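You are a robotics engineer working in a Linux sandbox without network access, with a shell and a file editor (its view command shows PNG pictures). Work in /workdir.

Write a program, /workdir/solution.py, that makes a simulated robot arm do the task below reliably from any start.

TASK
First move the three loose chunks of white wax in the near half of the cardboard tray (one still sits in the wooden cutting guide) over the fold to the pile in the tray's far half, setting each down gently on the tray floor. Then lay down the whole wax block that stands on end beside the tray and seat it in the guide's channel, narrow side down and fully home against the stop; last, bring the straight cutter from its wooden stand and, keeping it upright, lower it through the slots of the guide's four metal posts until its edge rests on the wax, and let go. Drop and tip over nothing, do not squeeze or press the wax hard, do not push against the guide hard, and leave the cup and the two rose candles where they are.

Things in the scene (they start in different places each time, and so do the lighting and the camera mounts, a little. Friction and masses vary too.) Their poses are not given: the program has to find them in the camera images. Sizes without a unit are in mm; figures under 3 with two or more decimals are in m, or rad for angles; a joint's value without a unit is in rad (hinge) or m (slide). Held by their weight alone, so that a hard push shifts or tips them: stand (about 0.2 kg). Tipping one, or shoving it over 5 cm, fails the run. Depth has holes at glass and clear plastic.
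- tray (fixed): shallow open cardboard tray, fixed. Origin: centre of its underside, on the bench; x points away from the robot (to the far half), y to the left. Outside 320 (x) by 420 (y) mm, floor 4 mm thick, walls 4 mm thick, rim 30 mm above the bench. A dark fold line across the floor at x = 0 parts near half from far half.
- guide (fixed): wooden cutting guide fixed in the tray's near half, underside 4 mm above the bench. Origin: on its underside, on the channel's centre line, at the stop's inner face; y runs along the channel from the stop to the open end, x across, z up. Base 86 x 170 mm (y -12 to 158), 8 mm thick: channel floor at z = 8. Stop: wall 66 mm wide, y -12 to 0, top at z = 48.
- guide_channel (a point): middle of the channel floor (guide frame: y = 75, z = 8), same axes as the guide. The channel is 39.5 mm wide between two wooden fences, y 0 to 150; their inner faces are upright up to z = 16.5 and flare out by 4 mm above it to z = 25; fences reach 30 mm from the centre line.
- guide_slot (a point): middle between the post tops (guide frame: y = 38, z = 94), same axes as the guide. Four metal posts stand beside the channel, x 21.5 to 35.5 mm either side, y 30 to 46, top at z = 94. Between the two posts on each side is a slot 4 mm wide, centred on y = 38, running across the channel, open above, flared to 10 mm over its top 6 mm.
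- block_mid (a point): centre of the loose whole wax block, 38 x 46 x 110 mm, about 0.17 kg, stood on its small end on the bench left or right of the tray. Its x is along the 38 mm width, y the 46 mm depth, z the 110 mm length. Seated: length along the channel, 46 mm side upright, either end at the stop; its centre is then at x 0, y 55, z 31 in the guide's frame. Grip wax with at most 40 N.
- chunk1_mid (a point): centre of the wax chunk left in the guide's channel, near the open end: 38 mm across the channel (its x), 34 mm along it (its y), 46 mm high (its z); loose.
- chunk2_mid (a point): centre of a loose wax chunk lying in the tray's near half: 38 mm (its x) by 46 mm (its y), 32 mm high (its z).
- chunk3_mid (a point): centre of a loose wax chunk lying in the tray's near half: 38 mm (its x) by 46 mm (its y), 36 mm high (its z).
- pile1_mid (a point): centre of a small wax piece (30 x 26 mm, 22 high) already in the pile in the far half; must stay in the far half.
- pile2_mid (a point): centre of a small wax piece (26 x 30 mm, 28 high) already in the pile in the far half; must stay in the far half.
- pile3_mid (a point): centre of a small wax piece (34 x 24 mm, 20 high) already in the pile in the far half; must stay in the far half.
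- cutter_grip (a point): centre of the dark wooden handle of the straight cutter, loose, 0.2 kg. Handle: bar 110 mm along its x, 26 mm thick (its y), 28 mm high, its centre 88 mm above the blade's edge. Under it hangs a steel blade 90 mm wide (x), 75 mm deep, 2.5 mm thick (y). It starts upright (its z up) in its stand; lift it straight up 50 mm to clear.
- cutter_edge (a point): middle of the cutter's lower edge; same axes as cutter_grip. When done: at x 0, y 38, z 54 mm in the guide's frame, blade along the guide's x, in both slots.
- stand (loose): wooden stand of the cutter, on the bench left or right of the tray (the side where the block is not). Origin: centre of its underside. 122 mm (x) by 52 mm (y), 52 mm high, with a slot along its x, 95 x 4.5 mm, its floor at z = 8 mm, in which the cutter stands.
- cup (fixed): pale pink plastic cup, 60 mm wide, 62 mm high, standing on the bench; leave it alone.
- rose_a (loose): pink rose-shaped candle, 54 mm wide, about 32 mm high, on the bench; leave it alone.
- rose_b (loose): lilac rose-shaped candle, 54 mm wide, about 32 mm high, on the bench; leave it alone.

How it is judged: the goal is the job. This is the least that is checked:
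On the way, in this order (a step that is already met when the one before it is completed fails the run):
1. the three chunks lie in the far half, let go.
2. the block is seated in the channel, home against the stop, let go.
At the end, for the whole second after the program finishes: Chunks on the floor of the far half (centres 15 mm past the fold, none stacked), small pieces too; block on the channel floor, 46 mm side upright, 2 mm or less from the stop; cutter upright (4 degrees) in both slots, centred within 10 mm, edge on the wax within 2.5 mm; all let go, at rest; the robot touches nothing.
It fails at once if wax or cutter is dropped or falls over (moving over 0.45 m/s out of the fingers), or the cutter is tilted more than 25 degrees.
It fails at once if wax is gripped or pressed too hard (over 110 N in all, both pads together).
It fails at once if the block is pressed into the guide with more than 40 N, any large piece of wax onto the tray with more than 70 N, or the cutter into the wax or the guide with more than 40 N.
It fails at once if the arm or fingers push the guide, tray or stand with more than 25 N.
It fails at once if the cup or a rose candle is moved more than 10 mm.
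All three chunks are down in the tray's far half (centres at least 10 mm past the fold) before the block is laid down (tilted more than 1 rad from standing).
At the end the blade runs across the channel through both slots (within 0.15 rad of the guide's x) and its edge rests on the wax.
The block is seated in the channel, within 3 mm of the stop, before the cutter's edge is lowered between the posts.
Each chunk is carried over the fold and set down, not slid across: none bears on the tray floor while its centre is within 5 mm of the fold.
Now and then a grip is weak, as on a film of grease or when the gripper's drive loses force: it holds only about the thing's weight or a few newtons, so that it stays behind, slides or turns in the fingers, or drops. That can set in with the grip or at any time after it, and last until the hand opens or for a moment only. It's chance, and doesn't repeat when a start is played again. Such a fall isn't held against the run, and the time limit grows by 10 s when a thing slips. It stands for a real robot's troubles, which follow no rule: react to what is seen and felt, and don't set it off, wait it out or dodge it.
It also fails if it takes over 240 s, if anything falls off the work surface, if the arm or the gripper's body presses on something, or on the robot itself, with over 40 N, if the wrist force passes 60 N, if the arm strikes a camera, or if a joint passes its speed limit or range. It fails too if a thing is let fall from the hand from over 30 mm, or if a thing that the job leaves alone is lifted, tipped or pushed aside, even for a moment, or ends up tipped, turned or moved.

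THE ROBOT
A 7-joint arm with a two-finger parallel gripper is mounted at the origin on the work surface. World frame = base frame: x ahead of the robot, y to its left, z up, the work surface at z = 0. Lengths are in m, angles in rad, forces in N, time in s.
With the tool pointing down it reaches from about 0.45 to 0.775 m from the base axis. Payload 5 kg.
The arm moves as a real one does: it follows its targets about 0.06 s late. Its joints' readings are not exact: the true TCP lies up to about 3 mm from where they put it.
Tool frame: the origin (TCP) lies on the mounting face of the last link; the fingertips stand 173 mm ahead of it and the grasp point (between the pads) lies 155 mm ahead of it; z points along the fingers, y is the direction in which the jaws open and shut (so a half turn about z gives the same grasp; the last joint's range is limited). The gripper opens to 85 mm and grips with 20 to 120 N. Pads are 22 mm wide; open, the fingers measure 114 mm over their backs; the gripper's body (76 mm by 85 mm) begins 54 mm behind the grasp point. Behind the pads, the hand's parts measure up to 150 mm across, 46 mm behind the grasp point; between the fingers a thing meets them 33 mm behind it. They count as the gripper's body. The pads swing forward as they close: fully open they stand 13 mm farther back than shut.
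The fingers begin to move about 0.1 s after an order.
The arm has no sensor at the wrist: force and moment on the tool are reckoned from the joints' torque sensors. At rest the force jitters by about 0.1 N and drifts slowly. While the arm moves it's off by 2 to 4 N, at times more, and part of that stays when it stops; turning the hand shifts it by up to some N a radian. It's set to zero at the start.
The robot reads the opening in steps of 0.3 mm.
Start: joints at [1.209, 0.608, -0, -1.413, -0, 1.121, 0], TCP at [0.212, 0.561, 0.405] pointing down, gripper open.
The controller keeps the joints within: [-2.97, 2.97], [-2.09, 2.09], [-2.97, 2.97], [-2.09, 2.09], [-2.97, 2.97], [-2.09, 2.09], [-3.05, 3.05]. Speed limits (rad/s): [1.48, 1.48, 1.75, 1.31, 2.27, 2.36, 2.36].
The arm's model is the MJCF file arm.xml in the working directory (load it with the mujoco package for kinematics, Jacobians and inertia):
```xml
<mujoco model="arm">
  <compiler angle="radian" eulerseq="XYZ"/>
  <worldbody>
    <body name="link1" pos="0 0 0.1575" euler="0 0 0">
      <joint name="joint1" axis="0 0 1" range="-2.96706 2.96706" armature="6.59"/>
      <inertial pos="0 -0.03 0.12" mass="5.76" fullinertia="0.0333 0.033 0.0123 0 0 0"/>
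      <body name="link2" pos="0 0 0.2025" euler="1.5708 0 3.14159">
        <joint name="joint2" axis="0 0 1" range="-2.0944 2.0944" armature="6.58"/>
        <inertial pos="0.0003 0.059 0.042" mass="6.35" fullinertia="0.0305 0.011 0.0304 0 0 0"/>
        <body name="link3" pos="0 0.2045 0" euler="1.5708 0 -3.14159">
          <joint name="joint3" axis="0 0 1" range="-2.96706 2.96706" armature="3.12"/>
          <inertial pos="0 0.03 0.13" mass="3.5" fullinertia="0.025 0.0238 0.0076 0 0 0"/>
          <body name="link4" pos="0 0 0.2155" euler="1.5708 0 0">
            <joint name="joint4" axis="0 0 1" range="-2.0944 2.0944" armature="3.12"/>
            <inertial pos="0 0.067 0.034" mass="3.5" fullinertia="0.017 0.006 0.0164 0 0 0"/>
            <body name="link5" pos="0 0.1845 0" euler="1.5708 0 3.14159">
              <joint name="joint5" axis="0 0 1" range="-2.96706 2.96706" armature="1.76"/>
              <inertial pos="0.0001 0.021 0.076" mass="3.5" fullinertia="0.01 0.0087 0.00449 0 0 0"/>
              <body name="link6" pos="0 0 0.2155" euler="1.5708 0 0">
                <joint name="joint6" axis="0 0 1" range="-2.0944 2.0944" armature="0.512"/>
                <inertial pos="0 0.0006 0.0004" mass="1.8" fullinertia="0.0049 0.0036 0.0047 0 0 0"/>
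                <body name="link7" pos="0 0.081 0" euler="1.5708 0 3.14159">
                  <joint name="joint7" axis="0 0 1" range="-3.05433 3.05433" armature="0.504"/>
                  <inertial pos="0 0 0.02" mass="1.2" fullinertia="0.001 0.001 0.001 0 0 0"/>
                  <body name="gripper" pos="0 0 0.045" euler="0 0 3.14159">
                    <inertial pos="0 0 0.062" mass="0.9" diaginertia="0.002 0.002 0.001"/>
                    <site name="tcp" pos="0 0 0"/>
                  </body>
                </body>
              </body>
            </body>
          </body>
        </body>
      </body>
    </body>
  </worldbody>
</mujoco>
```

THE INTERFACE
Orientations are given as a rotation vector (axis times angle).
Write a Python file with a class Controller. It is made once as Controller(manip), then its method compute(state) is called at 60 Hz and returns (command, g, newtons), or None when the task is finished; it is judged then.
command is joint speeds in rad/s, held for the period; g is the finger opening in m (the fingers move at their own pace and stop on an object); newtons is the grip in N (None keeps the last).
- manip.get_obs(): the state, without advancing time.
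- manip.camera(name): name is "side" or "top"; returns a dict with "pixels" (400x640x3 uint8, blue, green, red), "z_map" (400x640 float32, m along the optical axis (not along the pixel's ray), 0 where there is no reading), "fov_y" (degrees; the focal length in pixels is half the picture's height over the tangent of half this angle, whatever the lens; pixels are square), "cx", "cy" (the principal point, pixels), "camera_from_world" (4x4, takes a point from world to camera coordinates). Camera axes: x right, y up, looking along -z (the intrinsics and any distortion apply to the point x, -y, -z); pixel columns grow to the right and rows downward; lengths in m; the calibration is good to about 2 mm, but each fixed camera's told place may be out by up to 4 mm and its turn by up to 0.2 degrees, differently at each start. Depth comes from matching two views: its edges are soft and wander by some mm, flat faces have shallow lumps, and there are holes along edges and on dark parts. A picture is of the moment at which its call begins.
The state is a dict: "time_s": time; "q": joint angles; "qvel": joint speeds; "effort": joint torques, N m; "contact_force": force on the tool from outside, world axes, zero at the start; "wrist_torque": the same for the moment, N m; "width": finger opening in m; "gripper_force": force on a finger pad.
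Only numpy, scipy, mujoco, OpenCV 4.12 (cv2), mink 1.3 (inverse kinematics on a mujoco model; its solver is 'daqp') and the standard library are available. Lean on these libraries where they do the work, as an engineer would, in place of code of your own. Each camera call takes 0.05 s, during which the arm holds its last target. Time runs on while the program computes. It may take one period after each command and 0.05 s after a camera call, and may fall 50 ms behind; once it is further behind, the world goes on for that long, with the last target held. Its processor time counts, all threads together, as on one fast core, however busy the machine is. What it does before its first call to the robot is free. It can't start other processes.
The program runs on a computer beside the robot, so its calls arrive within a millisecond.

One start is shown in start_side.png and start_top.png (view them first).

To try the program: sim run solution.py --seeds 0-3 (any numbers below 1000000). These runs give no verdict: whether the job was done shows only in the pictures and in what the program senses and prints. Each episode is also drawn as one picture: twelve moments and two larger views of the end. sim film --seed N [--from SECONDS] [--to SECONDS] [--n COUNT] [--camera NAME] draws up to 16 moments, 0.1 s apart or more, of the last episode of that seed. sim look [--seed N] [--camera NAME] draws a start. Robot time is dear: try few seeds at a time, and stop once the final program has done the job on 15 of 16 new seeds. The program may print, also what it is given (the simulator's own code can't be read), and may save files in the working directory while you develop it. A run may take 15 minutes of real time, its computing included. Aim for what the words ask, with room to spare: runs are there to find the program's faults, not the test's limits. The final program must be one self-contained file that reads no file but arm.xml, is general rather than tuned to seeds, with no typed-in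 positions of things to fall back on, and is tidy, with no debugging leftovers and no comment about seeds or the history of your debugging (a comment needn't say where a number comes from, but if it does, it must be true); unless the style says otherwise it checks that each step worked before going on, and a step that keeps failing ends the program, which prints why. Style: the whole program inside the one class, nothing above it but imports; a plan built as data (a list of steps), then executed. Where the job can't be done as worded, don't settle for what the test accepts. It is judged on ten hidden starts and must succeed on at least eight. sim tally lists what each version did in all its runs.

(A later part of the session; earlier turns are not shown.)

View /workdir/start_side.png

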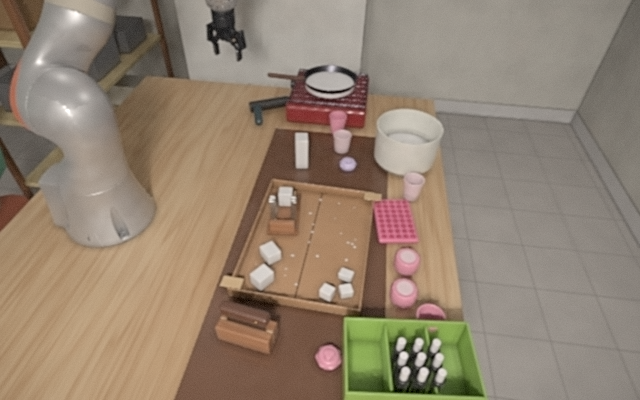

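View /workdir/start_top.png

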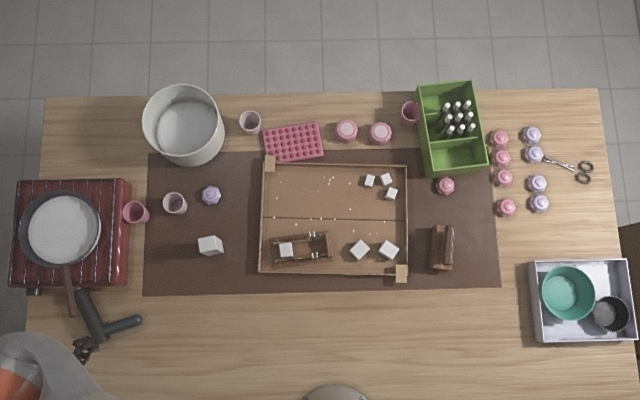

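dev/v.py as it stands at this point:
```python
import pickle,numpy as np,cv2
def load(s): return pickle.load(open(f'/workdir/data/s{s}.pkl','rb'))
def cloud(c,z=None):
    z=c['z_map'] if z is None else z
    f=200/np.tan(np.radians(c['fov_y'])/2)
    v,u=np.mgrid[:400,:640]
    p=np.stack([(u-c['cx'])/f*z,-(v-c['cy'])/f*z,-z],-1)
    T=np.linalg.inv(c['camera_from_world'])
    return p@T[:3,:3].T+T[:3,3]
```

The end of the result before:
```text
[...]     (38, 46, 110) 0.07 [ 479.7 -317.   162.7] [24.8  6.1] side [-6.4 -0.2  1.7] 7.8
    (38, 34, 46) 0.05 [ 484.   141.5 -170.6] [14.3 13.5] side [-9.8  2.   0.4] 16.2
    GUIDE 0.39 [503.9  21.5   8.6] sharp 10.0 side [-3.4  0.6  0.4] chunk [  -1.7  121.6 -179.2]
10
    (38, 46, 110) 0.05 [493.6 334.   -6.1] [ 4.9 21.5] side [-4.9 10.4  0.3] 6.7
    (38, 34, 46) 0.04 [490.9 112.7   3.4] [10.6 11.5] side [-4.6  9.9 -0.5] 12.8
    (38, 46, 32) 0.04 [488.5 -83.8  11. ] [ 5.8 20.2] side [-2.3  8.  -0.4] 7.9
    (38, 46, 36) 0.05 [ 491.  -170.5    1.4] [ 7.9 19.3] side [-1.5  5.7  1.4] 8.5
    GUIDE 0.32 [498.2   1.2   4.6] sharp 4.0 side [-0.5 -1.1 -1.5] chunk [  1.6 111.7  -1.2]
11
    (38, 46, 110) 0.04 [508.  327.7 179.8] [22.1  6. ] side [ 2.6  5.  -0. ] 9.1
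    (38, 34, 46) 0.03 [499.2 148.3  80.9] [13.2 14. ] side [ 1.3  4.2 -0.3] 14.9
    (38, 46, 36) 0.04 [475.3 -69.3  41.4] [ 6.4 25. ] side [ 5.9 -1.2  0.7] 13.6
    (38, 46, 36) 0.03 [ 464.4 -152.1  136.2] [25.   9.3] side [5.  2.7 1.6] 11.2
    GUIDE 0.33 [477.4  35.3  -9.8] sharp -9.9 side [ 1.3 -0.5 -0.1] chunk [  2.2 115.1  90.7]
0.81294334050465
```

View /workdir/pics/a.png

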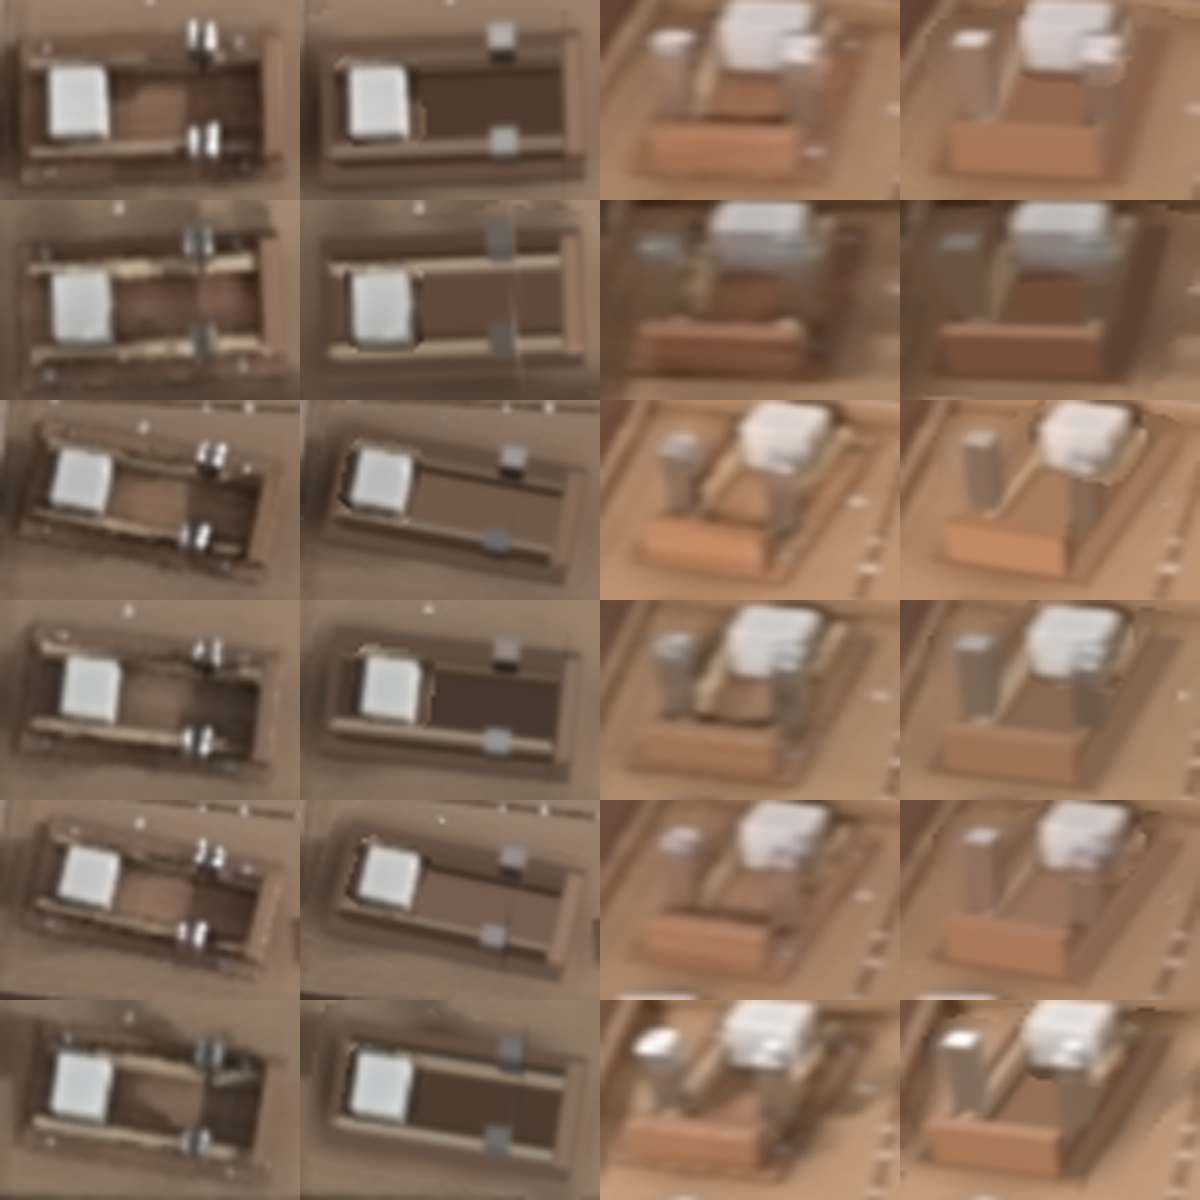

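```bash
cd /workdir; cat > solution.py <<'E'
import itertools

import cv2
import mink
import mujoco
import numpy as np
from scipy.optimize import least_squares
from scipy.spatial.transform import Rotation
from scipy.special import ndtr


class Controller:
    """Clears the wax chunks, seats the wax block in the guide and sets the cutter on it.

    The job is a list of steps. Each step is a generator that yields one command per
    period, checks its own result and raises RuntimeError if it did not work; it is then
    tried again from a fresh look at the scene.

    Poses are 4x4 matrices. A shape is an array of boxes, each given by its eight corners.
    """

    PERIOD = 1 / 60
    TRIES = 4
    SPEED_LIMITS = np.array([1.48, 1.48, 1.75, 1.31, 2.27, 2.36, 2.36])
    GRASP_AHEAD = 0.155
    WIDE_OPEN = 0.085
    WAX_GRIP = 34.0
    CUTTER_GRIP = 60.0
    UP = np.array([0.0, 0.0, 1.0])

    TRAY_FLOOR = 0.004
    CHANNEL_FLOOR = 0.008
    BLOCK = (0.038, 0.046, 0.110)
    CHUNKS = ((0.038, 0.034, 0.046), (0.038, 0.046, 0.032), (0.038, 0.046, 0.036))
    PILE = ((0.030, 0.026, 0.022), (0.026, 0.030, 0.028), (0.034, 0.024, 0.020))

    # The height map covers the part of the bench that the arm can reach.
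    CELL = 0.003
    MAP_CORNER = np.array([0.3, -0.6])
    MAP_SIZE = (200, 400)

    def __init__(self, manip):
        cv2.setNumThreads(1)
        self.manip = manip
        self.tray_shape = self.boxes(
            (-160, 160, -210, 210, 0, 4),
            (-160, -156, -210, 210, 4, 30), (156, 160, -210, 210, 4, 30),
            (-160, 160, -210, -206, 4, 30), (-160, 160, 206, 210, 4, 30))
        self.guide_shape = self.boxes(
            (-43, 43, -12, 158, 0, 8),
            (19.75, 30, 0, 150, 8, 16.5), (-30, -19.75, 0, 150, 8, 16.5),
            (23.75, 30, 0, 150, 16.5, 25), (-30, -23.75, 0, 150, 16.5, 25),
            (-33, 33, -12, 0, 8, 48),
            (21.5, 35.5, 30, 36, 25, 94), (-35.5, -21.5, 30, 36, 25, 94),
            (21.5, 35.5, 40, 46, 25, 94), (-35.5, -21.5, 40, 46, 25, 94))
        self.stand_shape = self.boxes((-61, 61, -26, 26, 0, 52), (-55, 55, -13, 13, 82, 110))

        model = mujoco.MjModel.from_xml_path("arm.xml")
        self.arm = mink.Configuration(model)
        self.scratch = mink.Configuration(model)
        self.hand_task = mink.FrameTask("tcp", "site", 1.0, 0.4, lm_damping=1e-3)
        self.elbow_task = mink.PostureTask(model, cost=[0, 0, 0.01, 0, 0, 0, 0], gain=0.02)
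        self.elbow_task.set_target(np.zeros(7))
        self.joint_limits = [mink.ConfigurationLimit(model, min_distance_from_limits=0.04)]

        self.state = None
        self.look_posture = None
        self.opening, self.grip = self.WIDE_OPEN, self.WAX_GRIP
        self.held_width = None
        self.camera_shift = np.zeros(3)
        self.sightings = []
        self.tray = self.guide = self.stand = None
        self.top = self.side = None
        self.wax = []
        self.cleared = []

        plan = [
            ("survey the bench", self.survey),
            ("move the first chunk", self.move_chunk),
            ("move the second chunk", self.move_chunk),
            ("move the third chunk", self.move_chunk),
            ("seat the block", self.seat_block),
            ("set the cutter", self.set_cutter),
        ]
        self.commands = self.execute(plan)

    def compute(self, state):
        self.state = state
        speeds = next(self.commands, None)
        return None if speeds is None else (speeds, self.opening, self.grip)

    def execute(self, plan):
        self.look_posture = np.array(self.state["q"])
        self.arm.update(self.look_posture)
        for name, step in plan:
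            for _ in range(self.TRIES):
                try:
                    yield from step()
                    self.report(f"{name}: done")
                    break
                except RuntimeError as trouble:
                    self.report(f"{name}: {trouble}")
                    yield from self.withdraw()
            else:
                self.report(f"stopping: could not {name} in {self.TRIES} tries")
                return
        self.report("job finished")

    def report(self, text):
        print(f"{self.state['time_s']:6.1f} s  {text}")

    @staticmethod
    def require(condition, trouble):
        if not condition:
            raise RuntimeError(trouble)

    # ------------------------------------------------------------------ steps

    def survey(self):
        yield from self.pause(0.1)
        self.top, self.side = self.photograph("top"), self.photograph("side")
        relief = self.height_map(self.top)
        self.tray = self.find_tray(relief)
        self.guide = self.find_guide(relief)
        self.stand = self.find_stand(relief)
        self.wax = self.find_wax()
        self.require(len(self.pieces("chunk")) == 3, "three chunks were not seen")
        self.require(len(self.pieces("block")) == 1, "the block was not seen")

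    def move_chunk(self):
        waiting = [c for c in self.pieces("chunk")
                   if all(self.gap(c["pose"], spot) > 0.02 for spot in self.cleared)]
        self.require(waiting, "no chunk to move was seen")
        # The one in the channel comes last: by then the camera is registered to the arm.
        chunk = min(waiting, key=lambda c: (self.in_channel(c["pose"]), self.gap(c["pose"], self.guide)))
        grasp, width = self.chunk_grasp(chunk)
        height = chunk["size"][2]
        spot = self.free_spot(chunk, width)
        goal = spot @ self.pose((0, 0, grasp[2, 3] - chunk["pose"][2, 3]), x=np.pi)

        yield from self.take(grasp, width, self.WAX_GRIP)
        goal = self.nearer_half_turn(goal)
        start = self.hand()
        crossing = self.local(self.tray, start)
        crossing[0] = max(crossing[0], self.local(self.tray, spot)[0])
        route = [start[:3, 3], self.apply(self.tray, crossing), goal[:3, 3]]
        level = self.highest_along(route, 0.06, chunk) + 0.025 + goal[2, 3] - self.TRAY_FLOOR
        yield from self.move(self.shifted(start, 0.02 * self.UP), 0.05)
        yield from self.move(self.at_height(start, level), 0.15)
        yield from self.move(self.at_height(self.shifted(goal, route[1] - route[2]), level))
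        yield from self.move(self.at_height(goal, level))
        yield from self.set_down(goal)
        released = self.hand()
        yield from self.let_go()
        yield from self.look()

        landed = min(self.pieces("chunk"), key=lambda c: self.gap(c["pose"], spot), default=None)
        self.require(landed and self.gap(landed["pose"], spot) < 0.025, "the chunk is not where it was put")
        self.require(self.local(self.tray, landed["pose"])[0] > 0.02, "the chunk is not past the fold")
        self.register_camera(released, landed["pose"])
        self.cleared.append(landed["pose"])

    def seat_block(self):
        self.require(self.pieces("block"), "the block was not seen")
        block = self.pieces("block")[0]
        seated = self.guide @ self.pose((0, 0.055, 0.031), x=-np.pi / 2)
        in_block = self.pose((0, -0.019, 0.023), x=-3 * np.pi / 4, z=np.pi / 2)
        upright = max((block["pose"] @ self.pose(z=turn) for turn in (0, np.pi)),
                      key=lambda pose: pose[:3, 0] @ seated[:3, 0])
        yield from self.take(upright @ in_block, 0.038, self.WAX_GRIP)
        in_block = np.linalg.inv(upright) @ self.hand()
        home = seated @ in_block
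        across, along = self.guide[:3, 0], self.guide[:3, 1]
        entry = self.shifted(home, 0.048 * along)
        yield from self.move(self.shifted(self.hand(), 0.02 * self.UP), 0.05)
        yield from self.move(self.shifted(self.hand(), 0.12 * self.UP), 0.15)
        yield from self.move(self.shifted(entry, 0.14 * self.UP))
        yield from self.move(self.shifted(entry, 0.05 * self.UP), 0.15)
        yield from self.pause(0.2)
        self.top, self.side = self.photograph("top"), self.photograph("side")
        yield from self.move(self.shifted(entry, 0.025 * self.UP), 0.05)
        yield from self.feel(-self.UP, 0.030, 0.01, 6.0, give=across)
        self.require(abs(self.hand()[2, 3] - home[2, 3]) < 0.006, "the block did not reach the channel floor")
        yield from self.move(self.shifted(self.hand(), 0.0015 * self.UP))
        yield from self.feel(-along, 0.040, 0.02, 10.0, give=across)
        stopped = yield from self.feel(-along, 0.016, 0.005, 8.0, give=across)
        self.require(stopped, "the stop was not felt")
        yield from self.feel(-self.UP, 0.002, 0.004, 4.0)
        yield from self.let_go()
        yield from self.look()
        self.require(self.pieces("block"), "the block was not seen")
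        block = self.pieces("block")[0]
        print("block in guide", self.local(self.guide, block["pose"]), np.degrees(self.yaw(block["pose"]) - self.yaw(self.guide)), block["size"])

    def set_cutter(self):
        self.stand = self.find_stand(self.height_map(self.top))
        in_edge = self.pose((0, 0, 0.083), x=np.pi)
        yield from self.take(self.stand @ self.pose((0, 0, 0.008)) @ in_edge, 0.026, self.CUTTER_GRIP)
        goal = self.nearer_half_turn(self.guide @ self.pose((0, 0.038, 0.054)) @ in_edge)
        above = self.shifted(goal, 0.075 * self.UP)
        yield from self.move(self.shifted(self.hand(), 0.05 * self.UP), 0.06)
        yield from self.move(self.at_height(self.hand(), above[2, 3]), 0.15)
        yield from self.move(above)
        yield from self.pause(0.2)
        self.top, self.side = self.photograph("top"), self.photograph("side")
        yield from self.feel(-self.UP, 0.028, 0.03, 6.0)
        yield from self.feel(-self.UP, 0.055, 0.01, 6.0, give=self.guide[:3, 1])
        print("cutter", self.hand()[:3, 3] - goal[:3, 3])
        self.require(abs(self.hand()[2, 3] - goal[2, 3]) < 0.008, "the cutter did not reach the wax")
        yield from self.let_go()
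        yield from self.look()

    # ------------------------------------------------------- grasps and places

    def pieces(self, kind):
        return [piece for piece in self.wax if piece["kind"] == kind]

    def in_channel(self, pose):
        x, y, _ = self.local(self.guide, pose)
        return abs(x) < 0.012 and 0 < y < 0.16

    def obstacles(self, without=None):
        """Points on the upper faces of everything known, apart from one piece of wax."""
        shapes = [self.apply(self.tray, self.tray_shape[1:]), self.apply(self.guide, self.guide_shape),
                  self.apply(self.stand, self.stand_shape)]
        shapes += [self.apply(p["pose"], self.cuboid(p["size"])) for p in self.wax if p is not without]
        points = []
        for corners in np.concatenate(shapes):
            sides = corners[5] - corners[1], corners[3] - corners[1]
            a, b = (np.linspace(0, 1, int(np.linalg.norm(s) / 0.008) + 2)[:, None] * s for s in sides)
            points.append((corners[1] + a[:, None] + b).reshape(-1, 3))
        return np.concatenate(points)

    def clearance(self, grasp, opening, points):
        """Least distance from the hand to the points."""
        finger = opening / 2 + 0.015
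        parts = np.array([(0.011, finger, -0.019, 0.018), (0.019, finger + 0.012, -0.046, -0.019),
                          (0.038, 0.075, -0.3, -0.046)])
        x, y, z = self.apply(np.linalg.inv(grasp), points).T[..., None]
        outside = np.stack([abs(x) - parts[:, 0], abs(y) - parts[:, 1],
                            np.maximum(parts[:, 2] - z, z - parts[:, 3])])
        return (np.linalg.norm(np.maximum(outside, 0), axis=0) + np.minimum(outside.max(0), 0)).min()

    def chunk_grasp(self, chunk):
        """The grasp from above with the most room around it, and the width that it spans."""
        points = self.obstacles(chunk)
        top = chunk["size"][2] / 2
        options = []
        for axis, depth in itertools.product((0, 1), (0.022, 0.016)):
            grasp = chunk["pose"] @ self.pose((0, 0, top + 0.018 - depth), x=np.pi, z=(1 - axis) * np.pi / 2)
            width = chunk["size"][axis]
            room = self.clearance(grasp, width + 0.024, points)
            options.append((min(room, 0.012) + depth / 2 - width / 100, room, grasp, width))
        _, room, grasp, width = max(options, key=lambda option: option[0])
        self.require(room > 0, "there is no room to grasp the chunk")
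        return grasp, width

    def free_spot(self, chunk, width):
        """The clear place on the far half's floor that is nearest to the pile."""
        points = self.apply(np.linalg.inv(self.tray), self.obstacles(chunk))[:, :2]
        points = points[points[:, 0] > -0.03]
        pile = np.mean([self.local(self.tray, p["pose"])[:2] for p in self.pieces("pile")], axis=0)
        # Turning every other chunk lets register_camera measure both directions.
        turn = (len(self.cleared) + 1) % 2
        half = np.roll([0.023 + 0.016, width / 2 + 0.036], turn)
        spots = np.mgrid[0.05:0.13:0.005, -0.17:0.17:0.005].reshape(2, -1).T
        spots = spots[(abs(spots[:, None] - points) > half).any(-1).all(-1)]
        self.require(len(spots), "there is no free place in the far half")
        spot = spots[np.linalg.norm(spots - pile, axis=1).argmin()]
        return self.tray @ self.pose((*spot, self.TRAY_FLOOR + chunk["size"][2] / 2), z=turn * np.pi / 2)

    def highest_along(self, route, radius, without):
        path = np.concatenate([np.linspace(a, b, 20) for a, b in itertools.pairwise(route)])
        points = self.obstacles(without)
        near = np.linalg.norm(points[:, None, :2] - path[:, :2], axis=-1).min(1) < radius
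        return points[near, 2].max(initial=0.03)

    def register_camera(self, released, seen):
        """Corrects the cameras' place: a released chunk lies midway between the pads."""
        axis = released[:2, 1]
        self.sightings.append((*axis, axis @ (released[:2, 3] - seen[:2, 3] + self.camera_shift[:2])))
        rows = np.vstack([self.sightings, 0.1 * np.eye(2, 3)])
        change = np.append(np.linalg.lstsq(rows[:, :2], rows[:, 2])[0], 0) - self.camera_shift
        self.camera_shift += change
        print("shift", self.camera_shift, self.sightings[-1])
        for pose in [self.tray, self.guide, self.stand, *self.cleared, *(p["pose"] for p in self.wax)]:
            pose[:3, 3] += change

    # ----------------------------------------------------------------- skills

    def look(self):
        yield from self.swing(self.look_posture)
        yield from self.pause(0.1)
        self.top, self.side = self.photograph("top"), self.photograph("side")
        self.wax = self.find_wax()

    def take(self, grasp, width, grip):
        """Approaches along the fingers and closes them on a thing of the given width."""
        self.opening = min(width + 0.024, self.WIDE_OPEN)
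        options = []
        for turn in (0, np.pi):
            turned = grasp @ self.pose(z=turn)
            ready = turned @ self.pose((0, 0, -0.06))
            posture = self.posture_for(self.at_height(ready, max(ready[2, 3] + 0.02, 0.16)))
            if posture is not None:
                options.append((abs(posture[6]), posture, ready, turned))
        self.require(options, "the grasp is out of reach")
        _, posture, ready, grasp = min(options, key=lambda option: option[0])
        yield from self.swing(posture)
        yield from self.move(ready)
        blocked = yield from self.feel(grasp[:3, 2], 0.06, 0.05, 10.0)
        self.require(not blocked, "the fingers met something on the way in")
        self.opening, self.grip = 0.0, grip
        yield from self.pause(1.2)
        self.require(abs(self.state["width"] - width) < 0.006, "the fingers did not close on it")
        self.held_width = self.state["width"]

    def set_down(self, goal):
        drop = self.hand()[2, 3] - goal[2, 3]
        touched = yield from self.feel(-self.UP, drop - 0.006, 0.04, 8.0)
        if not touched:
            yield from self.feel(-self.UP, 0.010, 0.008, 4.0)

    def let_go(self):
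        self.held_width = None
        self.opening = min(self.state["width"] + 0.018, self.WIDE_OPEN)
        yield from self.pause(0.6)
        yield from self.move(self.hand() @ self.pose((0, 0, -0.05)), 0.1)
        yield from self.move(self.at_height(self.hand(), max(self.hand()[2, 3] + 0.02, 0.17)))

    def withdraw(self):
        yield from self.let_go()
        yield from self.look()

    # ----------------------------------------------------------------- motion

    def hand(self):
        """The commanded pose of the grasp point."""
        tcp = self.arm.get_transform_frame_to_world("tcp", "site").as_matrix()
        return tcp @ self.pose((0, 0, self.GRASP_AHEAD))

    def nearer_half_turn(self, pose):
        return pose if pose[:3, 1] @ self.hand()[:3, 1] > 0 else pose @ self.pose(z=np.pi)

    def ik_speeds(self, configuration, hand):
        tcp = self.shifted(hand, -self.GRASP_AHEAD * hand[:3, 2])
        self.hand_task.set_target(mink.SE3.from_matrix(tcp))
        return mink.solve_ik(configuration, [self.hand_task, self.elbow_task], self.PERIOD, "daqp",
                             damping=1e-6, limits=self.joint_limits)

    def posture_for(self, hand):
        """Joint angles that put the hand at a pose, or None if it is out of reach."""
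        self.scratch.update(np.r_[np.arctan2(hand[1, 3], hand[0, 3]), self.look_posture[1:]])
        for _ in range(80):
            step = self.ik_speeds(self.scratch, hand) * self.PERIOD
            self.scratch.update(self.scratch.q + step / max(1, abs(step).max() / 0.2))
            if np.linalg.norm(self.hand_task.compute_error(self.scratch)) < 1e-4:
                return self.scratch.q
        return None

    def drive(self, speeds):
        """One period of motion; gives up if what the fingers held has gone."""
        speeds = speeds / max(1, (abs(speeds) / self.SPEED_LIMITS).max() / 0.8)
        self.arm.integrate_inplace(speeds, self.PERIOD)
        yield speeds
        if self.held_width is not None:
            self.require(self.state["width"] > self.held_width - 0.01, "it slipped out of the fingers")

    def pause(self, seconds):
        for _ in range(round(seconds / self.PERIOD)):
            yield from self.drive(np.zeros(7))

    def ramp(self, seconds):
        """Smooth progress from 0 to 1, lasting about as long as it would at full speed."""
        count = int(max(1.57 * seconds, 0.6 * np.sqrt(seconds), 0.15) / self.PERIOD)
        return (1 - np.cos(np.linspace(0, np.pi, count + 1)[1:])) / 2

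    def swing(self, posture):
        start = self.arm.q
        for s in self.ramp((abs(posture - start) / self.SPEED_LIMITS).max() / 0.7):
            yield from self.drive((start + s * (posture - start) - self.arm.q) / self.PERIOD)

    def move(self, goal, speed=0.25):
        start = self.hand()
        shift = goal[:3, 3] - start[:3, 3]
        turn = Rotation.from_matrix(goal[:3, :3] @ start[:3, :3].T).as_rotvec()
        for s in self.ramp(max(np.linalg.norm(shift) / speed, np.linalg.norm(turn) / 1.0)):
            pose = self.shifted(start, s * shift)
            pose[:3, :3] = Rotation.from_rotvec(s * turn).as_matrix() @ start[:3, :3]
            yield from self.drive(self.ik_speeds(self.arm, pose))
        self.require(np.linalg.norm(self.hand()[:3, 3] - goal[:3, 3]) < 0.003, "a pose is out of reach")

    def feel(self, direction, distance, speed, force, give=None):
        """Advances until resisted by the force, yielding along `give`. True if it was resisted."""
        yield from self.pause(0.2)
        pose, rest = self.hand(), np.array(self.state["contact_force"])
        gone = pace = 0.0
        while gone < distance:
            felt = self.state["contact_force"] - rest
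            if -felt @ direction > force:
                return True
            pace = min(speed, pace + 0.2 * self.PERIOD, np.sqrt(0.4 * (distance - gone)) + 0.001)
            gone += pace * self.PERIOD
            velocity = pace * direction
            if give is not None:
                push = felt @ give
                velocity = velocity + give * np.clip(0.001 * (push - np.clip(push, -2.5, 2.5)), -0.008, 0.008)
            pose = self.shifted(pose, velocity * self.PERIOD)
            yield from self.drive(self.ik_speeds(self.arm, pose))
        return False

    # ------------------------------------------------------------- perception

    def photograph(self, name, count=4):
        """Averages a few frames; the heights are levelled on the bench."""
        shots = [self.manip.camera(name) for _ in range(count)]
        shot = shots[0]
        colour = np.mean([s["pixels"] for s in shots], axis=0, dtype=np.float32)
        depths = np.array([s["z_map"] for s in shots])
        readings = (depths > 0).sum(0)
        mount = np.linalg.inv(shot["camera_from_world"])
        eye = mount[:3, 3] + self.camera_shift
        focal = len(colour) / 2 / np.tan(np.radians(shot["fov_y"]) / 2)
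        row, column = np.indices(readings.shape)
        rays = np.dstack([(column - shot["cx"]) / focal, (shot["cy"] - row) / focal,
                          -np.ones(row.shape)]) @ mount[:3, :3].T
        points = eye + rays * (depths.sum(0) / np.maximum(readings, 1))[..., None]
        sample = points[::4, ::4].reshape(-1, 3)
        terms, plane = np.c_[sample[:, :2], np.ones(len(sample))], np.zeros(3)
        for band in (0.02, 0.008, 0.005, 0.005):
            flat = abs(terms @ plane - sample[:, 2]) < band
            plane = np.linalg.lstsq(terms[flat], sample[flat, 2])[0]
        height = points[..., 2] - points[..., :2] @ plane[:2] - plane[2]
        return {"colour": cv2.GaussianBlur(colour, (0, 0), 0.6), "rays": rays, "eye": eye,
                "height": np.where(readings > 0, height, np.nan), "axes": mount[:3, :3],
                "focal": focal, "centre": np.array([shot["cx"], shot["cy"]])}

    @staticmethod
    def project(view, points):
        seen = (points - view["eye"]) @ view["axes"]
        return view["centre"] + view["focal"] * seen[..., :2] / seen[..., 2:] * (-1, 1)

    @staticmethod
    def unproject(view, pixels, height):
        rays = view["rays"][pixels]
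        return view["eye"] + rays * ((height - view["eye"][2]) / rays[:, 2])[:, None]

    def height_map(self, view):
        """Heights on a level grid, and which cells were seen."""
        pixels = view["height"] > -0.02
        points = self.unproject(view, pixels, view["height"][pixels])
        cells = np.round((points[:, :2] - self.MAP_CORNER) / self.CELL).astype(int)
        inside = ((cells >= 0) & (cells < self.MAP_SIZE)).all(1)
        index = np.ravel_multi_index(cells[inside].T, self.MAP_SIZE)
        count, total = (
            cv2.GaussianBlur(np.bincount(index, weights, np.prod(self.MAP_SIZE))
                             .reshape(self.MAP_SIZE).astype(np.float32), (0, 0), 0.8)
            for weights in (None, points[inside, 2]))
        return total / np.maximum(count, 1e-3), np.float32(count > 0.25)

    def match(self, relief, shape, base, degrees, allowed):
        """Coarse pose of a shape in the height map, and the share of its relief that is explained."""
        radius = int(np.linalg.norm(shape[..., :2], axis=-1).max() / self.CELL) + 8
        patch = np.dstack(np.mgrid[-radius:radius + 1, -radius:radius + 1]) * self.CELL
        cells = np.dstack(np.indices(self.MAP_SIZE)) * self.CELL + self.MAP_CORNER
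        valid = allowed(cells)
        x, y, width, height = cv2.boundingRect(np.uint8(valid))
        cells, valid = cells[y:y + height, x:x + width], valid[y:y + height, x:x + width]
        heights, seen = (np.pad(a, radius)[y:y + height + 2 * radius, x:x + width + 2 * radius] for a in relief)
        best = (None, -np.inf)
        for turn in np.radians(degrees):
            along, across = np.moveaxis(patch @ self.pose(z=turn)[:2, :2], -1, 0)
            template, mask = np.zeros((2, *along.shape), np.float32)
            for low, high in shape[:, [0, 7]]:
                outside = np.max([low[0] - along, along - high[0], low[1] - across, across - high[1]], axis=0)
                template[outside <= 0] = base + high[2]
                mask[outside < 0.015] = 1
            template = cv2.GaussianBlur(template, (0, 0), 0.004 / self.CELL) * mask
            found, shared, wanted, cover = (cv2.matchTemplate(a, b, cv2.TM_CCORR) for a, b in (
                (seen * heights ** 2, mask), (seen * heights, template), (seen, template ** 2), (seen, mask)))
            score = np.where(valid & (cover > mask.sum() / 2), (2 * shared - found) / (wanted + 1e-6), -np.inf)
            cell = np.unravel_index(score.argmax(), score.shape)
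            if score[cell] > best[1]:
                best = self.pose((*cells[cell], base), z=turn), score[cell]
        return best

    def fit(self, view, model, count):
        """Fits model(parameters), a shape in drawing order, to the colour picture.

        Every visible face gets its own colour and the background varies smoothly, so the
        fit does not depend on the lighting. The parameters start at zero and are scaled
        so that one unit moves the outline by about a millimetre. Returns them with the
        remaining colour error.
        """
        faces = np.array([(0, 1, 3, 2), (4, 6, 7, 5), (0, 4, 5, 1), (2, 3, 7, 6), (0, 2, 6, 4), (1, 5, 7, 3)])
        shape = model(np.zeros(count))
        middles = shape[:, faces].mean(2)
        facing = ((view["eye"] - middles) * (middles - shape.mean(1, keepdims=True))).sum(-1) > 0
        owner = np.nonzero(facing)[0]
        region = np.zeros(view["height"].shape, np.uint8)
        for outline in self.project(view, shape[:, faces][facing]):
            cv2.fillConvexPoly(region, np.int32(np.round(outline)), 1)
        pixels = cv2.findNonZero(cv2.dilate(region, cv2.getStructuringElement(cv2.MORPH_ELLIPSE, (9, 9))))[:, 0]
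        colours = view["colour"][pixels[:, 1], pixels[:, 0]]
        colours = colours - colours.mean(0)
        knots = np.array(list(itertools.product(
            *(np.linspace(a.min(), a.max(), np.ptp(a) // 12 + 2) for a in pixels.T))))
        background = np.exp(-((pixels[:, None] - knots) ** 2).sum(-1) / 72)
        background /= background.sum(1, keepdims=True)
        weights = np.ones((len(pixels), 1))

        def errors(parameters):
            outlines = self.project(view, model(parameters)[:, faces][facing])
            edges = np.roll(outlines, -1, axis=1) - outlines
            inward = edges[..., ::-1] * (1, -1) / np.linalg.norm(edges, axis=-1, keepdims=True)
            depth = (pixels @ inward.reshape(-1, 2).T).reshape(len(pixels), -1, 4) - (inward * outlines).sum(-1)
            inside = ndtr(depth / 0.85)
            cover = np.maximum(inside[..., :2] + inside[..., 2:] - 1, 0).prod(-1)
            clear = np.ones((len(pixels), 1))
            for box in reversed(range(len(shape))):
                own = cover[:, owner == box]
                cover[:, owner == box] = own * clear
                clear = clear * np.maximum(1 - own.sum(1, keepdims=True), 0)
            layers = np.c_[cover, background * clear]
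            weighted = (layers * weights ** 2).T
            paint = np.linalg.solve(weighted @ layers + 0.02 * np.eye(len(weighted)), weighted @ colours)
            return colours - layers @ paint

        parameters = np.zeros(count)
        for _ in range(2):
            parameters = least_squares(lambda p: (errors(p) * weights).ravel(), parameters,
                                       ftol=1e-3, max_nfev=10).x
            squared = (errors(parameters) ** 2).mean(1, keepdims=True)
            weights = 1 / np.sqrt(1 + squared / (4 * np.median(squared) + 1))
        return parameters, np.sqrt(squared.mean())

    def nudged(self, pose, parameters):
        x, y, turn = parameters[:3]
        return pose @ self.pose((x / 1000, y / 1000, 0), z=turn / 50)

    def fit_level(self, view, shape, pose):
        """Refines the place and turn of a shape that stands level."""
        parameters, error = self.fit(view, lambda p: self.apply(self.nudged(pose, p), shape), 3)
        return self.nudged(pose, parameters), error

    def find_tray(self, relief):
        ridges = np.minimum(cv2.morphologyEx(relief[0], cv2.MORPH_TOPHAT, np.ones((9, 9))), 0.015)
        tray, score = self.match((ridges, relief[1]), self.tray_shape[1:], 0, np.arange(-20, 20.5, 1),
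                                 lambda cells: abs(np.linalg.norm(cells, axis=-1) - 0.6) < 0.2)
        self.require(score > 0.4, "the tray was not found")
        return tray

    def in_tray_frame(self, cells):
        return np.moveaxis((cells - self.tray[:2, 3]) @ self.tray[:2, :2], -1, 0)

    def find_guide(self, relief):
        def near_half(cells):
            x, y = self.in_tray_frame(cells)
            return (abs(x + 0.08) < 0.08) & (abs(y) < 0.21)

        def with_chunk(y):
            chunk = self.cuboid(self.CHUNKS[0]) + (0, y, 0.031)
            return np.concatenate([self.guide_shape[:5], chunk, self.guide_shape[5:]])

        guide, score = self.match(relief, with_chunk(0.12), self.TRAY_FLOOR, np.arange(0, 360, 4), near_half)
        self.require(score > 0.6, "the guide was not found")
        self.guide = guide
        chunks = [c["pose"] for c in self.find_wax() if c["kind"] == "chunk" and self.in_channel(c["pose"])]
        self.require(chunks, "no chunk was seen in the guide")
        pivot = self.shifted(guide, np.append(chunks[0][:2, 3] - guide[:2, 3], 0))
        reach = self.local(guide, chunks[0])[1]

        def model(p):
            shape = with_chunk(reach + p[3] / 1000) - (0, reach + p[3] / 1000, 0)
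            return self.apply(self.nudged(pivot, p), shape)

        for _ in range(2):
            parameters, _ = self.fit(self.top, model, 4)
            pivot, reach = self.nudged(pivot, parameters), reach + parameters[3] / 1000
        from_top = pivot @ self.pose((0, -reach, 0))
        for _ in range(2):
            parameters, _ = self.fit(self.side, lambda p: model([*p, 0]), 3)
            pivot = self.nudged(pivot, parameters)
        print("guide side-top", np.degrees(self.yaw(pivot) - self.yaw(from_top)), pivot[:2, 3] - self.apply(from_top, (0, reach, 0))[:2], reach)
        return from_top

    def find_stand(self, relief):
        def beside_tray(cells):
            x, y = self.in_tray_frame(cells)
            return (abs(x) < 0.22) & (abs(y) > 0.22) & (abs(y) < 0.48)

        stand, score = self.match(relief, self.stand_shape, 0, np.arange(-90, 90, 5), beside_tray)
        self.require(score > 0.8, "the cutter was not found in its stand")
        return self.fit_level(self.top, self.stand_shape, stand)[0]

    @staticmethod
    def whiteness(view):
        colour = view["colour"]
        blue, green, red = np.moveaxis(colour, -1, 0)
        return (blue > 0.88 * red) & (green > 0.93 * colour.max(-1)) & (colour.min(-1) > 90)

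    def find_wax(self):
        """The pieces of wax in and beside the tray, each with its kind, pose and size as it lies."""
        view = self.top
        white = np.uint8(self.whiteness(view) & ~(view["height"] < 0.010))
        count, labels = cv2.connectedComponents(cv2.morphologyEx(white, cv2.MORPH_OPEN, np.ones((5, 5))))
        kinds = [("block", self.BLOCK), *(("chunk", s) for s in self.CHUNKS), *(("pile", s) for s in self.PILE)]
        lies = [(kind, np.array(s)) for kind, size in kinds for s in itertools.permutations(size)]
        wax = []
        for label in range(1, count):
            blob = (labels == label) & (view["height"] > 0)
            if blob.sum() < 25:
                continue
            top = np.percentile(view["height"][blob], 80)
            face = self.unproject(view, blob & (view["height"] > top - 0.025), top)
            centre, sides, degrees = cv2.minAreaRect(np.float32(face[:, :2]))
            x, y = self.in_tray_frame(np.array(centre))
            in_tray = abs(x) < 0.16 and abs(y) < 0.21
            if not (in_tray or (-0.3 < x < 0.02 and abs(y) < 0.48)) or max(sides) > 0.14:
                continue
            floor = in_tray * self.TRAY_FLOOR + self.in_channel(self.pose((*centre, 0))) * self.CHANNEL_FLOOR
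            measured = np.array([*sides, top - floor])
            ranked = sorted(lies, key=lambda lie: np.linalg.norm(lie[1] - measured))
            fits = []
            for kind, size in ranked[:4]:
                if np.linalg.norm(size - measured) < np.linalg.norm(ranked[0][1] - measured) + 0.006:
                    pose = self.pose((*centre, floor + size[2] / 2), z=np.radians(degrees))
                    pose, error = self.fit_level(view, self.cuboid(size), pose)
                    fits.append({"kind": kind, "size": size, "pose": pose, "error": error})
            wax.append(min(fits, key=lambda piece: piece["error"]))
        return wax

    # --------------------------------------------------------------- geometry

    @staticmethod
    def boxes(*extents):
        """A shape from rows of (x from, x to, y from, y to, z from, z to) in millimetres."""
        return np.array([list(itertools.product(e[0:2], e[2:4], e[4:6])) for e in extents]) / 1000

    @staticmethod
    def cuboid(size):
        return np.array([list(itertools.product((-0.5, 0.5), repeat=3))]) * size

    @staticmethod
    def pose(place=(0, 0, 0), **turns):
        """A pose from a place and successive turns about its own named axes."""
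        pose = np.eye(4)
        pose[:3, 3] = place
        if turns:
            pose[:3, :3] = Rotation.from_euler("".join(turns).upper(), list(turns.values())).as_matrix()
        return pose

    @staticmethod
    def apply(pose, points):
        return np.asarray(points) @ pose[:3, :3].T + pose[:3, 3]

    @staticmethod
    def local(frame, pose):
        return (pose[:3, 3] - frame[:3, 3]) @ frame[:3, :3]

    @staticmethod
    def shifted(pose, shift):
        moved = pose.copy()
        moved[:3, 3] += shift
        return moved

    def at_height(self, pose, height):
        return self.shifted(pose, (height - pose[2, 3]) * self.UP)

    @staticmethod
    def gap(a, b):
        return np.linalg.norm(a[:2, 3] - b[:2, 3])

    @staticmethod
    def yaw(pose):
        return np.arctan2(pose[1, 0], pose[0, 0])
E
cat > dev/t4.py <<'E'
import sys,time; sys.path[:0]=['dev','.']
from v import *; from solution import Controller
np.set_printoptions(precision=4,suppress=True,linewidth=220)
class M:
    def __init__(s,d): s.d=d;s.i=0
    def camera(s,n): s.i+=1; return s.d[n][s.i%8]
xy=lambda T:np.array([T[0,3]*1e3,T[1,3]*1e3,np.degrees(np.arctan2(T[1,0],T[0,0]))]).round(1)
for s in range(12):
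    d=load(s);C=Controller(M(d));C.state=d['st'];C.look_posture=d['st']['q'];C.arm.update(d['st']['q']);t=time.process_time()
    try: list(C.survey())
    except RuntimeError as e: print(e)
    print(s,'%.1f'%(time.process_time()-t),xy(C.tray),xy(C.guide),xy(C.stand))
    for w in C.wax:
        if w['kind']!='pile':print('    ',w['kind'],w['size'],xy(w['pose']),'%.1f'%w['error'],xy(np.linalg.inv(C.guide)@w['pose']) if C.in_channel(w['pose']) else '')
    print('    ',len(C.pieces('pile')))
E
OMP_NUM_THREADS=1 python dev/t4.py
```

```text
guide side-top 0.7192650372890361 [-0.0045 -0.0012] 0.11850018424887597
0 6.4 [585. -12.  -3.] [501.9  25.4   1.2] [500.7 336.5 -14.7]
     block [0.046 0.038 0.11 ] [ 512.7 -333.5   70.1] 6.2 
     chunk [0.034 0.038 0.046] [500.1 144.   91.1] 11.9 [  0.6 118.6  89.9]
     chunk [0.038 0.046 0.032] [488.3 -71.2  30.6] 5.0 
     chunk [0.046 0.038 0.032] [ 488.1 -159.9   49.4] 5.9 
     3
guide side-top 0.8382560695660712 [ 0.0025 -0.0105] 0.11485363873102676
the block was not seen
1 5.9 [573.  30.   3.] [485.9  46.2   0.3] [ 486.1 -310.3   -2.5]
     chunk [0.046 0.036 0.038] [ 498.8 -127.7   82.6] 6.7 
     block [0.046 0.038 0.11 ] [494.1 322.4  91.5] 6.1 
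     chunk [0.046 0.038 0.032] [491.  -42.9  95.5] 5.8 
     chunk [0.032 0.038 0.046] [485.4 162.2  88.4] 13.4 [  0.2 116.   88. ]
     block [0.038 0.046 0.11 ] [266.1 478.3  32.5] 3.1 
     3
guide side-top 1.1487152044695816 [-0.0013 -0.0006] 0.12159023859249626
2 6.5 [579. -12.  -3.] [495.9  20.8 -10.3] [495.3 329.6   5.7]
     chunk [0.034 0.038 0.046] [520.2 138.2  -9.2] 11.2 [  3.  119.8   1.1]
     block [0.046 0.038 0.11 ] [ 498.1 -322.3   76.1] 5.2 
     chunk [0.038 0.046 0.036] [493.  -76.6  -2.8] 6.3 
     chunk [0.046 0.038 0.036] [ 477.8 -164.4   80.6] 7.7 
     3
guide side-top 0.6086260304455859 [ 0.0028 -0.0022] 0.11252228463235542
3 5.6 [573. -15.   0.] [481.    3.4  -5.7] [505.7 315.   20.4]
     chunk [0.036 0.038 0.046] [493.  113.6  -6.1] 14.3 [  1.  110.8  -0.4]
     block [0.038 0.046 0.11 ] [ 493.2 -327.     0.8] 5.6 
     chunk [0.038 0.046 0.036] [484.1 -86.9  -3.6] 7.2 
     chunk [0.038 0.046 0.036] [ 486.9 -173.6   -7.5] 7.7 
     3
guide side-top 1.176186390963334 [0.0006 0.0001] 0.11815962120594159
4 5.3 [579.  -3.  -3.] [496.2  20.6  -8.4] [ 494.5 -325.1   -6.5]
     block [0.046 0.038 0.11 ] [507.9 324.4  88.6] 5.6 
     chunk [0.038 0.034 0.046] [513.6 137.7  -8.6] 12.1 [  0.2 118.4  -0.2]
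     chunk [0.038 0.046 0.036] [486.7 -66.6  12.1] 6.2 
     chunk [0.038 0.046 0.032] [ 480.1 -151.7    5.3] 7.8 
     3
guide side-top 0.1543029189554782 [-0.0001 -0.0007] 0.12070185375385734
5 5.5 [582.  15.  -2.] [490.9  35.4  -9. ] [477.5 335.1  15.2]
     chunk [0.032 0.038 0.046] [510.  156.4  79.5] 13.2 [ -0.2 122.5  88.5]
     block [0.046 0.038 0.11 ] [ 490.6 -314.9   79.1] 5.8 
     chunk [0.038 0.046 0.034] [494.1 -54.9  42.7] 5.9 
     chunk [0.046 0.036 0.038] [ 480.1 -135.1   72.2] 8.3 
     3
guide side-top -0.5361328665711219 [0.0046 0.0043] 0.11019021593832143
6 6.6 [576.  -9.   0.] [496.1  16.6  -3.6] [501.7 316.   13.8]
     chunk [0.038 0.036 0.046] [504.3 125.5  -3.9] 12.6 [  1.3 109.2  -0.3]
     chunk [0.038 0.046 0.036] [487.3 -83.    1.5] 5.2 
     chunk [0.046 0.038 0.036] [ 485.  -163.5   68.1] 6.1 
     block [0.038 0.046 0.11 ] [ 475.9 -318.2   14.9] 5.3 
     3
guide side-top 0.22647752265383117 [-0.001   0.0016] 0.11760774957582588
7 5.5 [576.  18.  -2.] [490.3  50.6   4.5] [ 482.5 -331.7    2.5]
     block [0.046 0.038 0.11 ] [505.6 322.4  81.2] 5.7 
     chunk [0.034 0.038 0.046] [484.1 166.8   5.2] 9.3 [  2.9 116.3   0.7]
     chunk [0.038 0.046 0.032] [486.9 -50.5  29.1] 6.1 
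     chunk [0.046 0.038 0.036] [ 484.5 -135.    44.3] 7.2 
     3
guide side-top 0.6906252440953751 [ 0.     -0.0051] 0.1138402432820621
8 6.1 [576.  21.   2.] [492.4  39.3  -0.8] [482.  327.6  -1.2]
     chunk [0.038 0.032 0.046] [494.3 154.   -0.6] 14.7 [  0.3 114.7   0.1]
     chunk [0.046 0.038 0.036] [ 489.3 -134.2   53.4] 6.3 
     chunk [0.038 0.046 0.036] [482.6 -51.1  31.2] 5.8 
     block [0.046 0.038 0.11 ] [ 482.6 -333.3   79.9] 5.4 
     3
guide side-top 0.2043490552869624 [-0.0107  0.0014] 0.12037905867286448
9 6.9 [588.  -9.   1.] [504.5  21.9   9.6] [481.7 325.1  13. ]
     chunk [0.038 0.046 0.036] [505.  -79.2  48. ] 6.1 
     chunk [0.046 0.038 0.034] [ 495.8 -168.8   73.3] 7.9 
     block [0.046 0.038 0.11 ] [ 479.7 -317.3   72.1] 5.8 
     chunk [0.038 0.036 0.046] [484.4 140.4  10.2] 11.3 [ -0.1 120.2   0.6]
     3
guide side-top 0.9899300026687935 [-0.0025  0.0064] 0.11154463630590548
10 7.2 [585. -15.  -2.] [498.4   0.9   4.2] [ 506.2 -323.5   18.2]
     block [0.046 0.038 0.11 ] [493.6 333.4  82.9] 4.5 
     chunk [0.038 0.032 0.046] [490.6 113.3   3. ] 9.4 [  0.4 112.7  -1.2]
     chunk [0.038 0.046 0.036] [488.2 -84.   11. ] 5.6 
     chunk [0.038 0.046 0.036] [ 491.  -171.1    1.3] 7.3 
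     3
guide side-top 0.6878600361601956 [0.0054 0.0021] 0.11611060878006943
11 6.9 [567.  -3.  -3.] [477.1  35.7  -9.9] [ 503.  -333.3   11.5]
     block [0.046 0.038 0.11 ] [508.  327.   89.6] 5.2 
     chunk [0.032 0.038 0.046] [497.8 151.   79.4] 12.2 [  0.6 117.2  89.3]
     chunk [0.038 0.046 0.032] [475.7 -69.5  41.2] 6.0 
     chunk [0.046 0.038 0.036] [ 464.7 -152.1   46.5] 9.3 
     3
```

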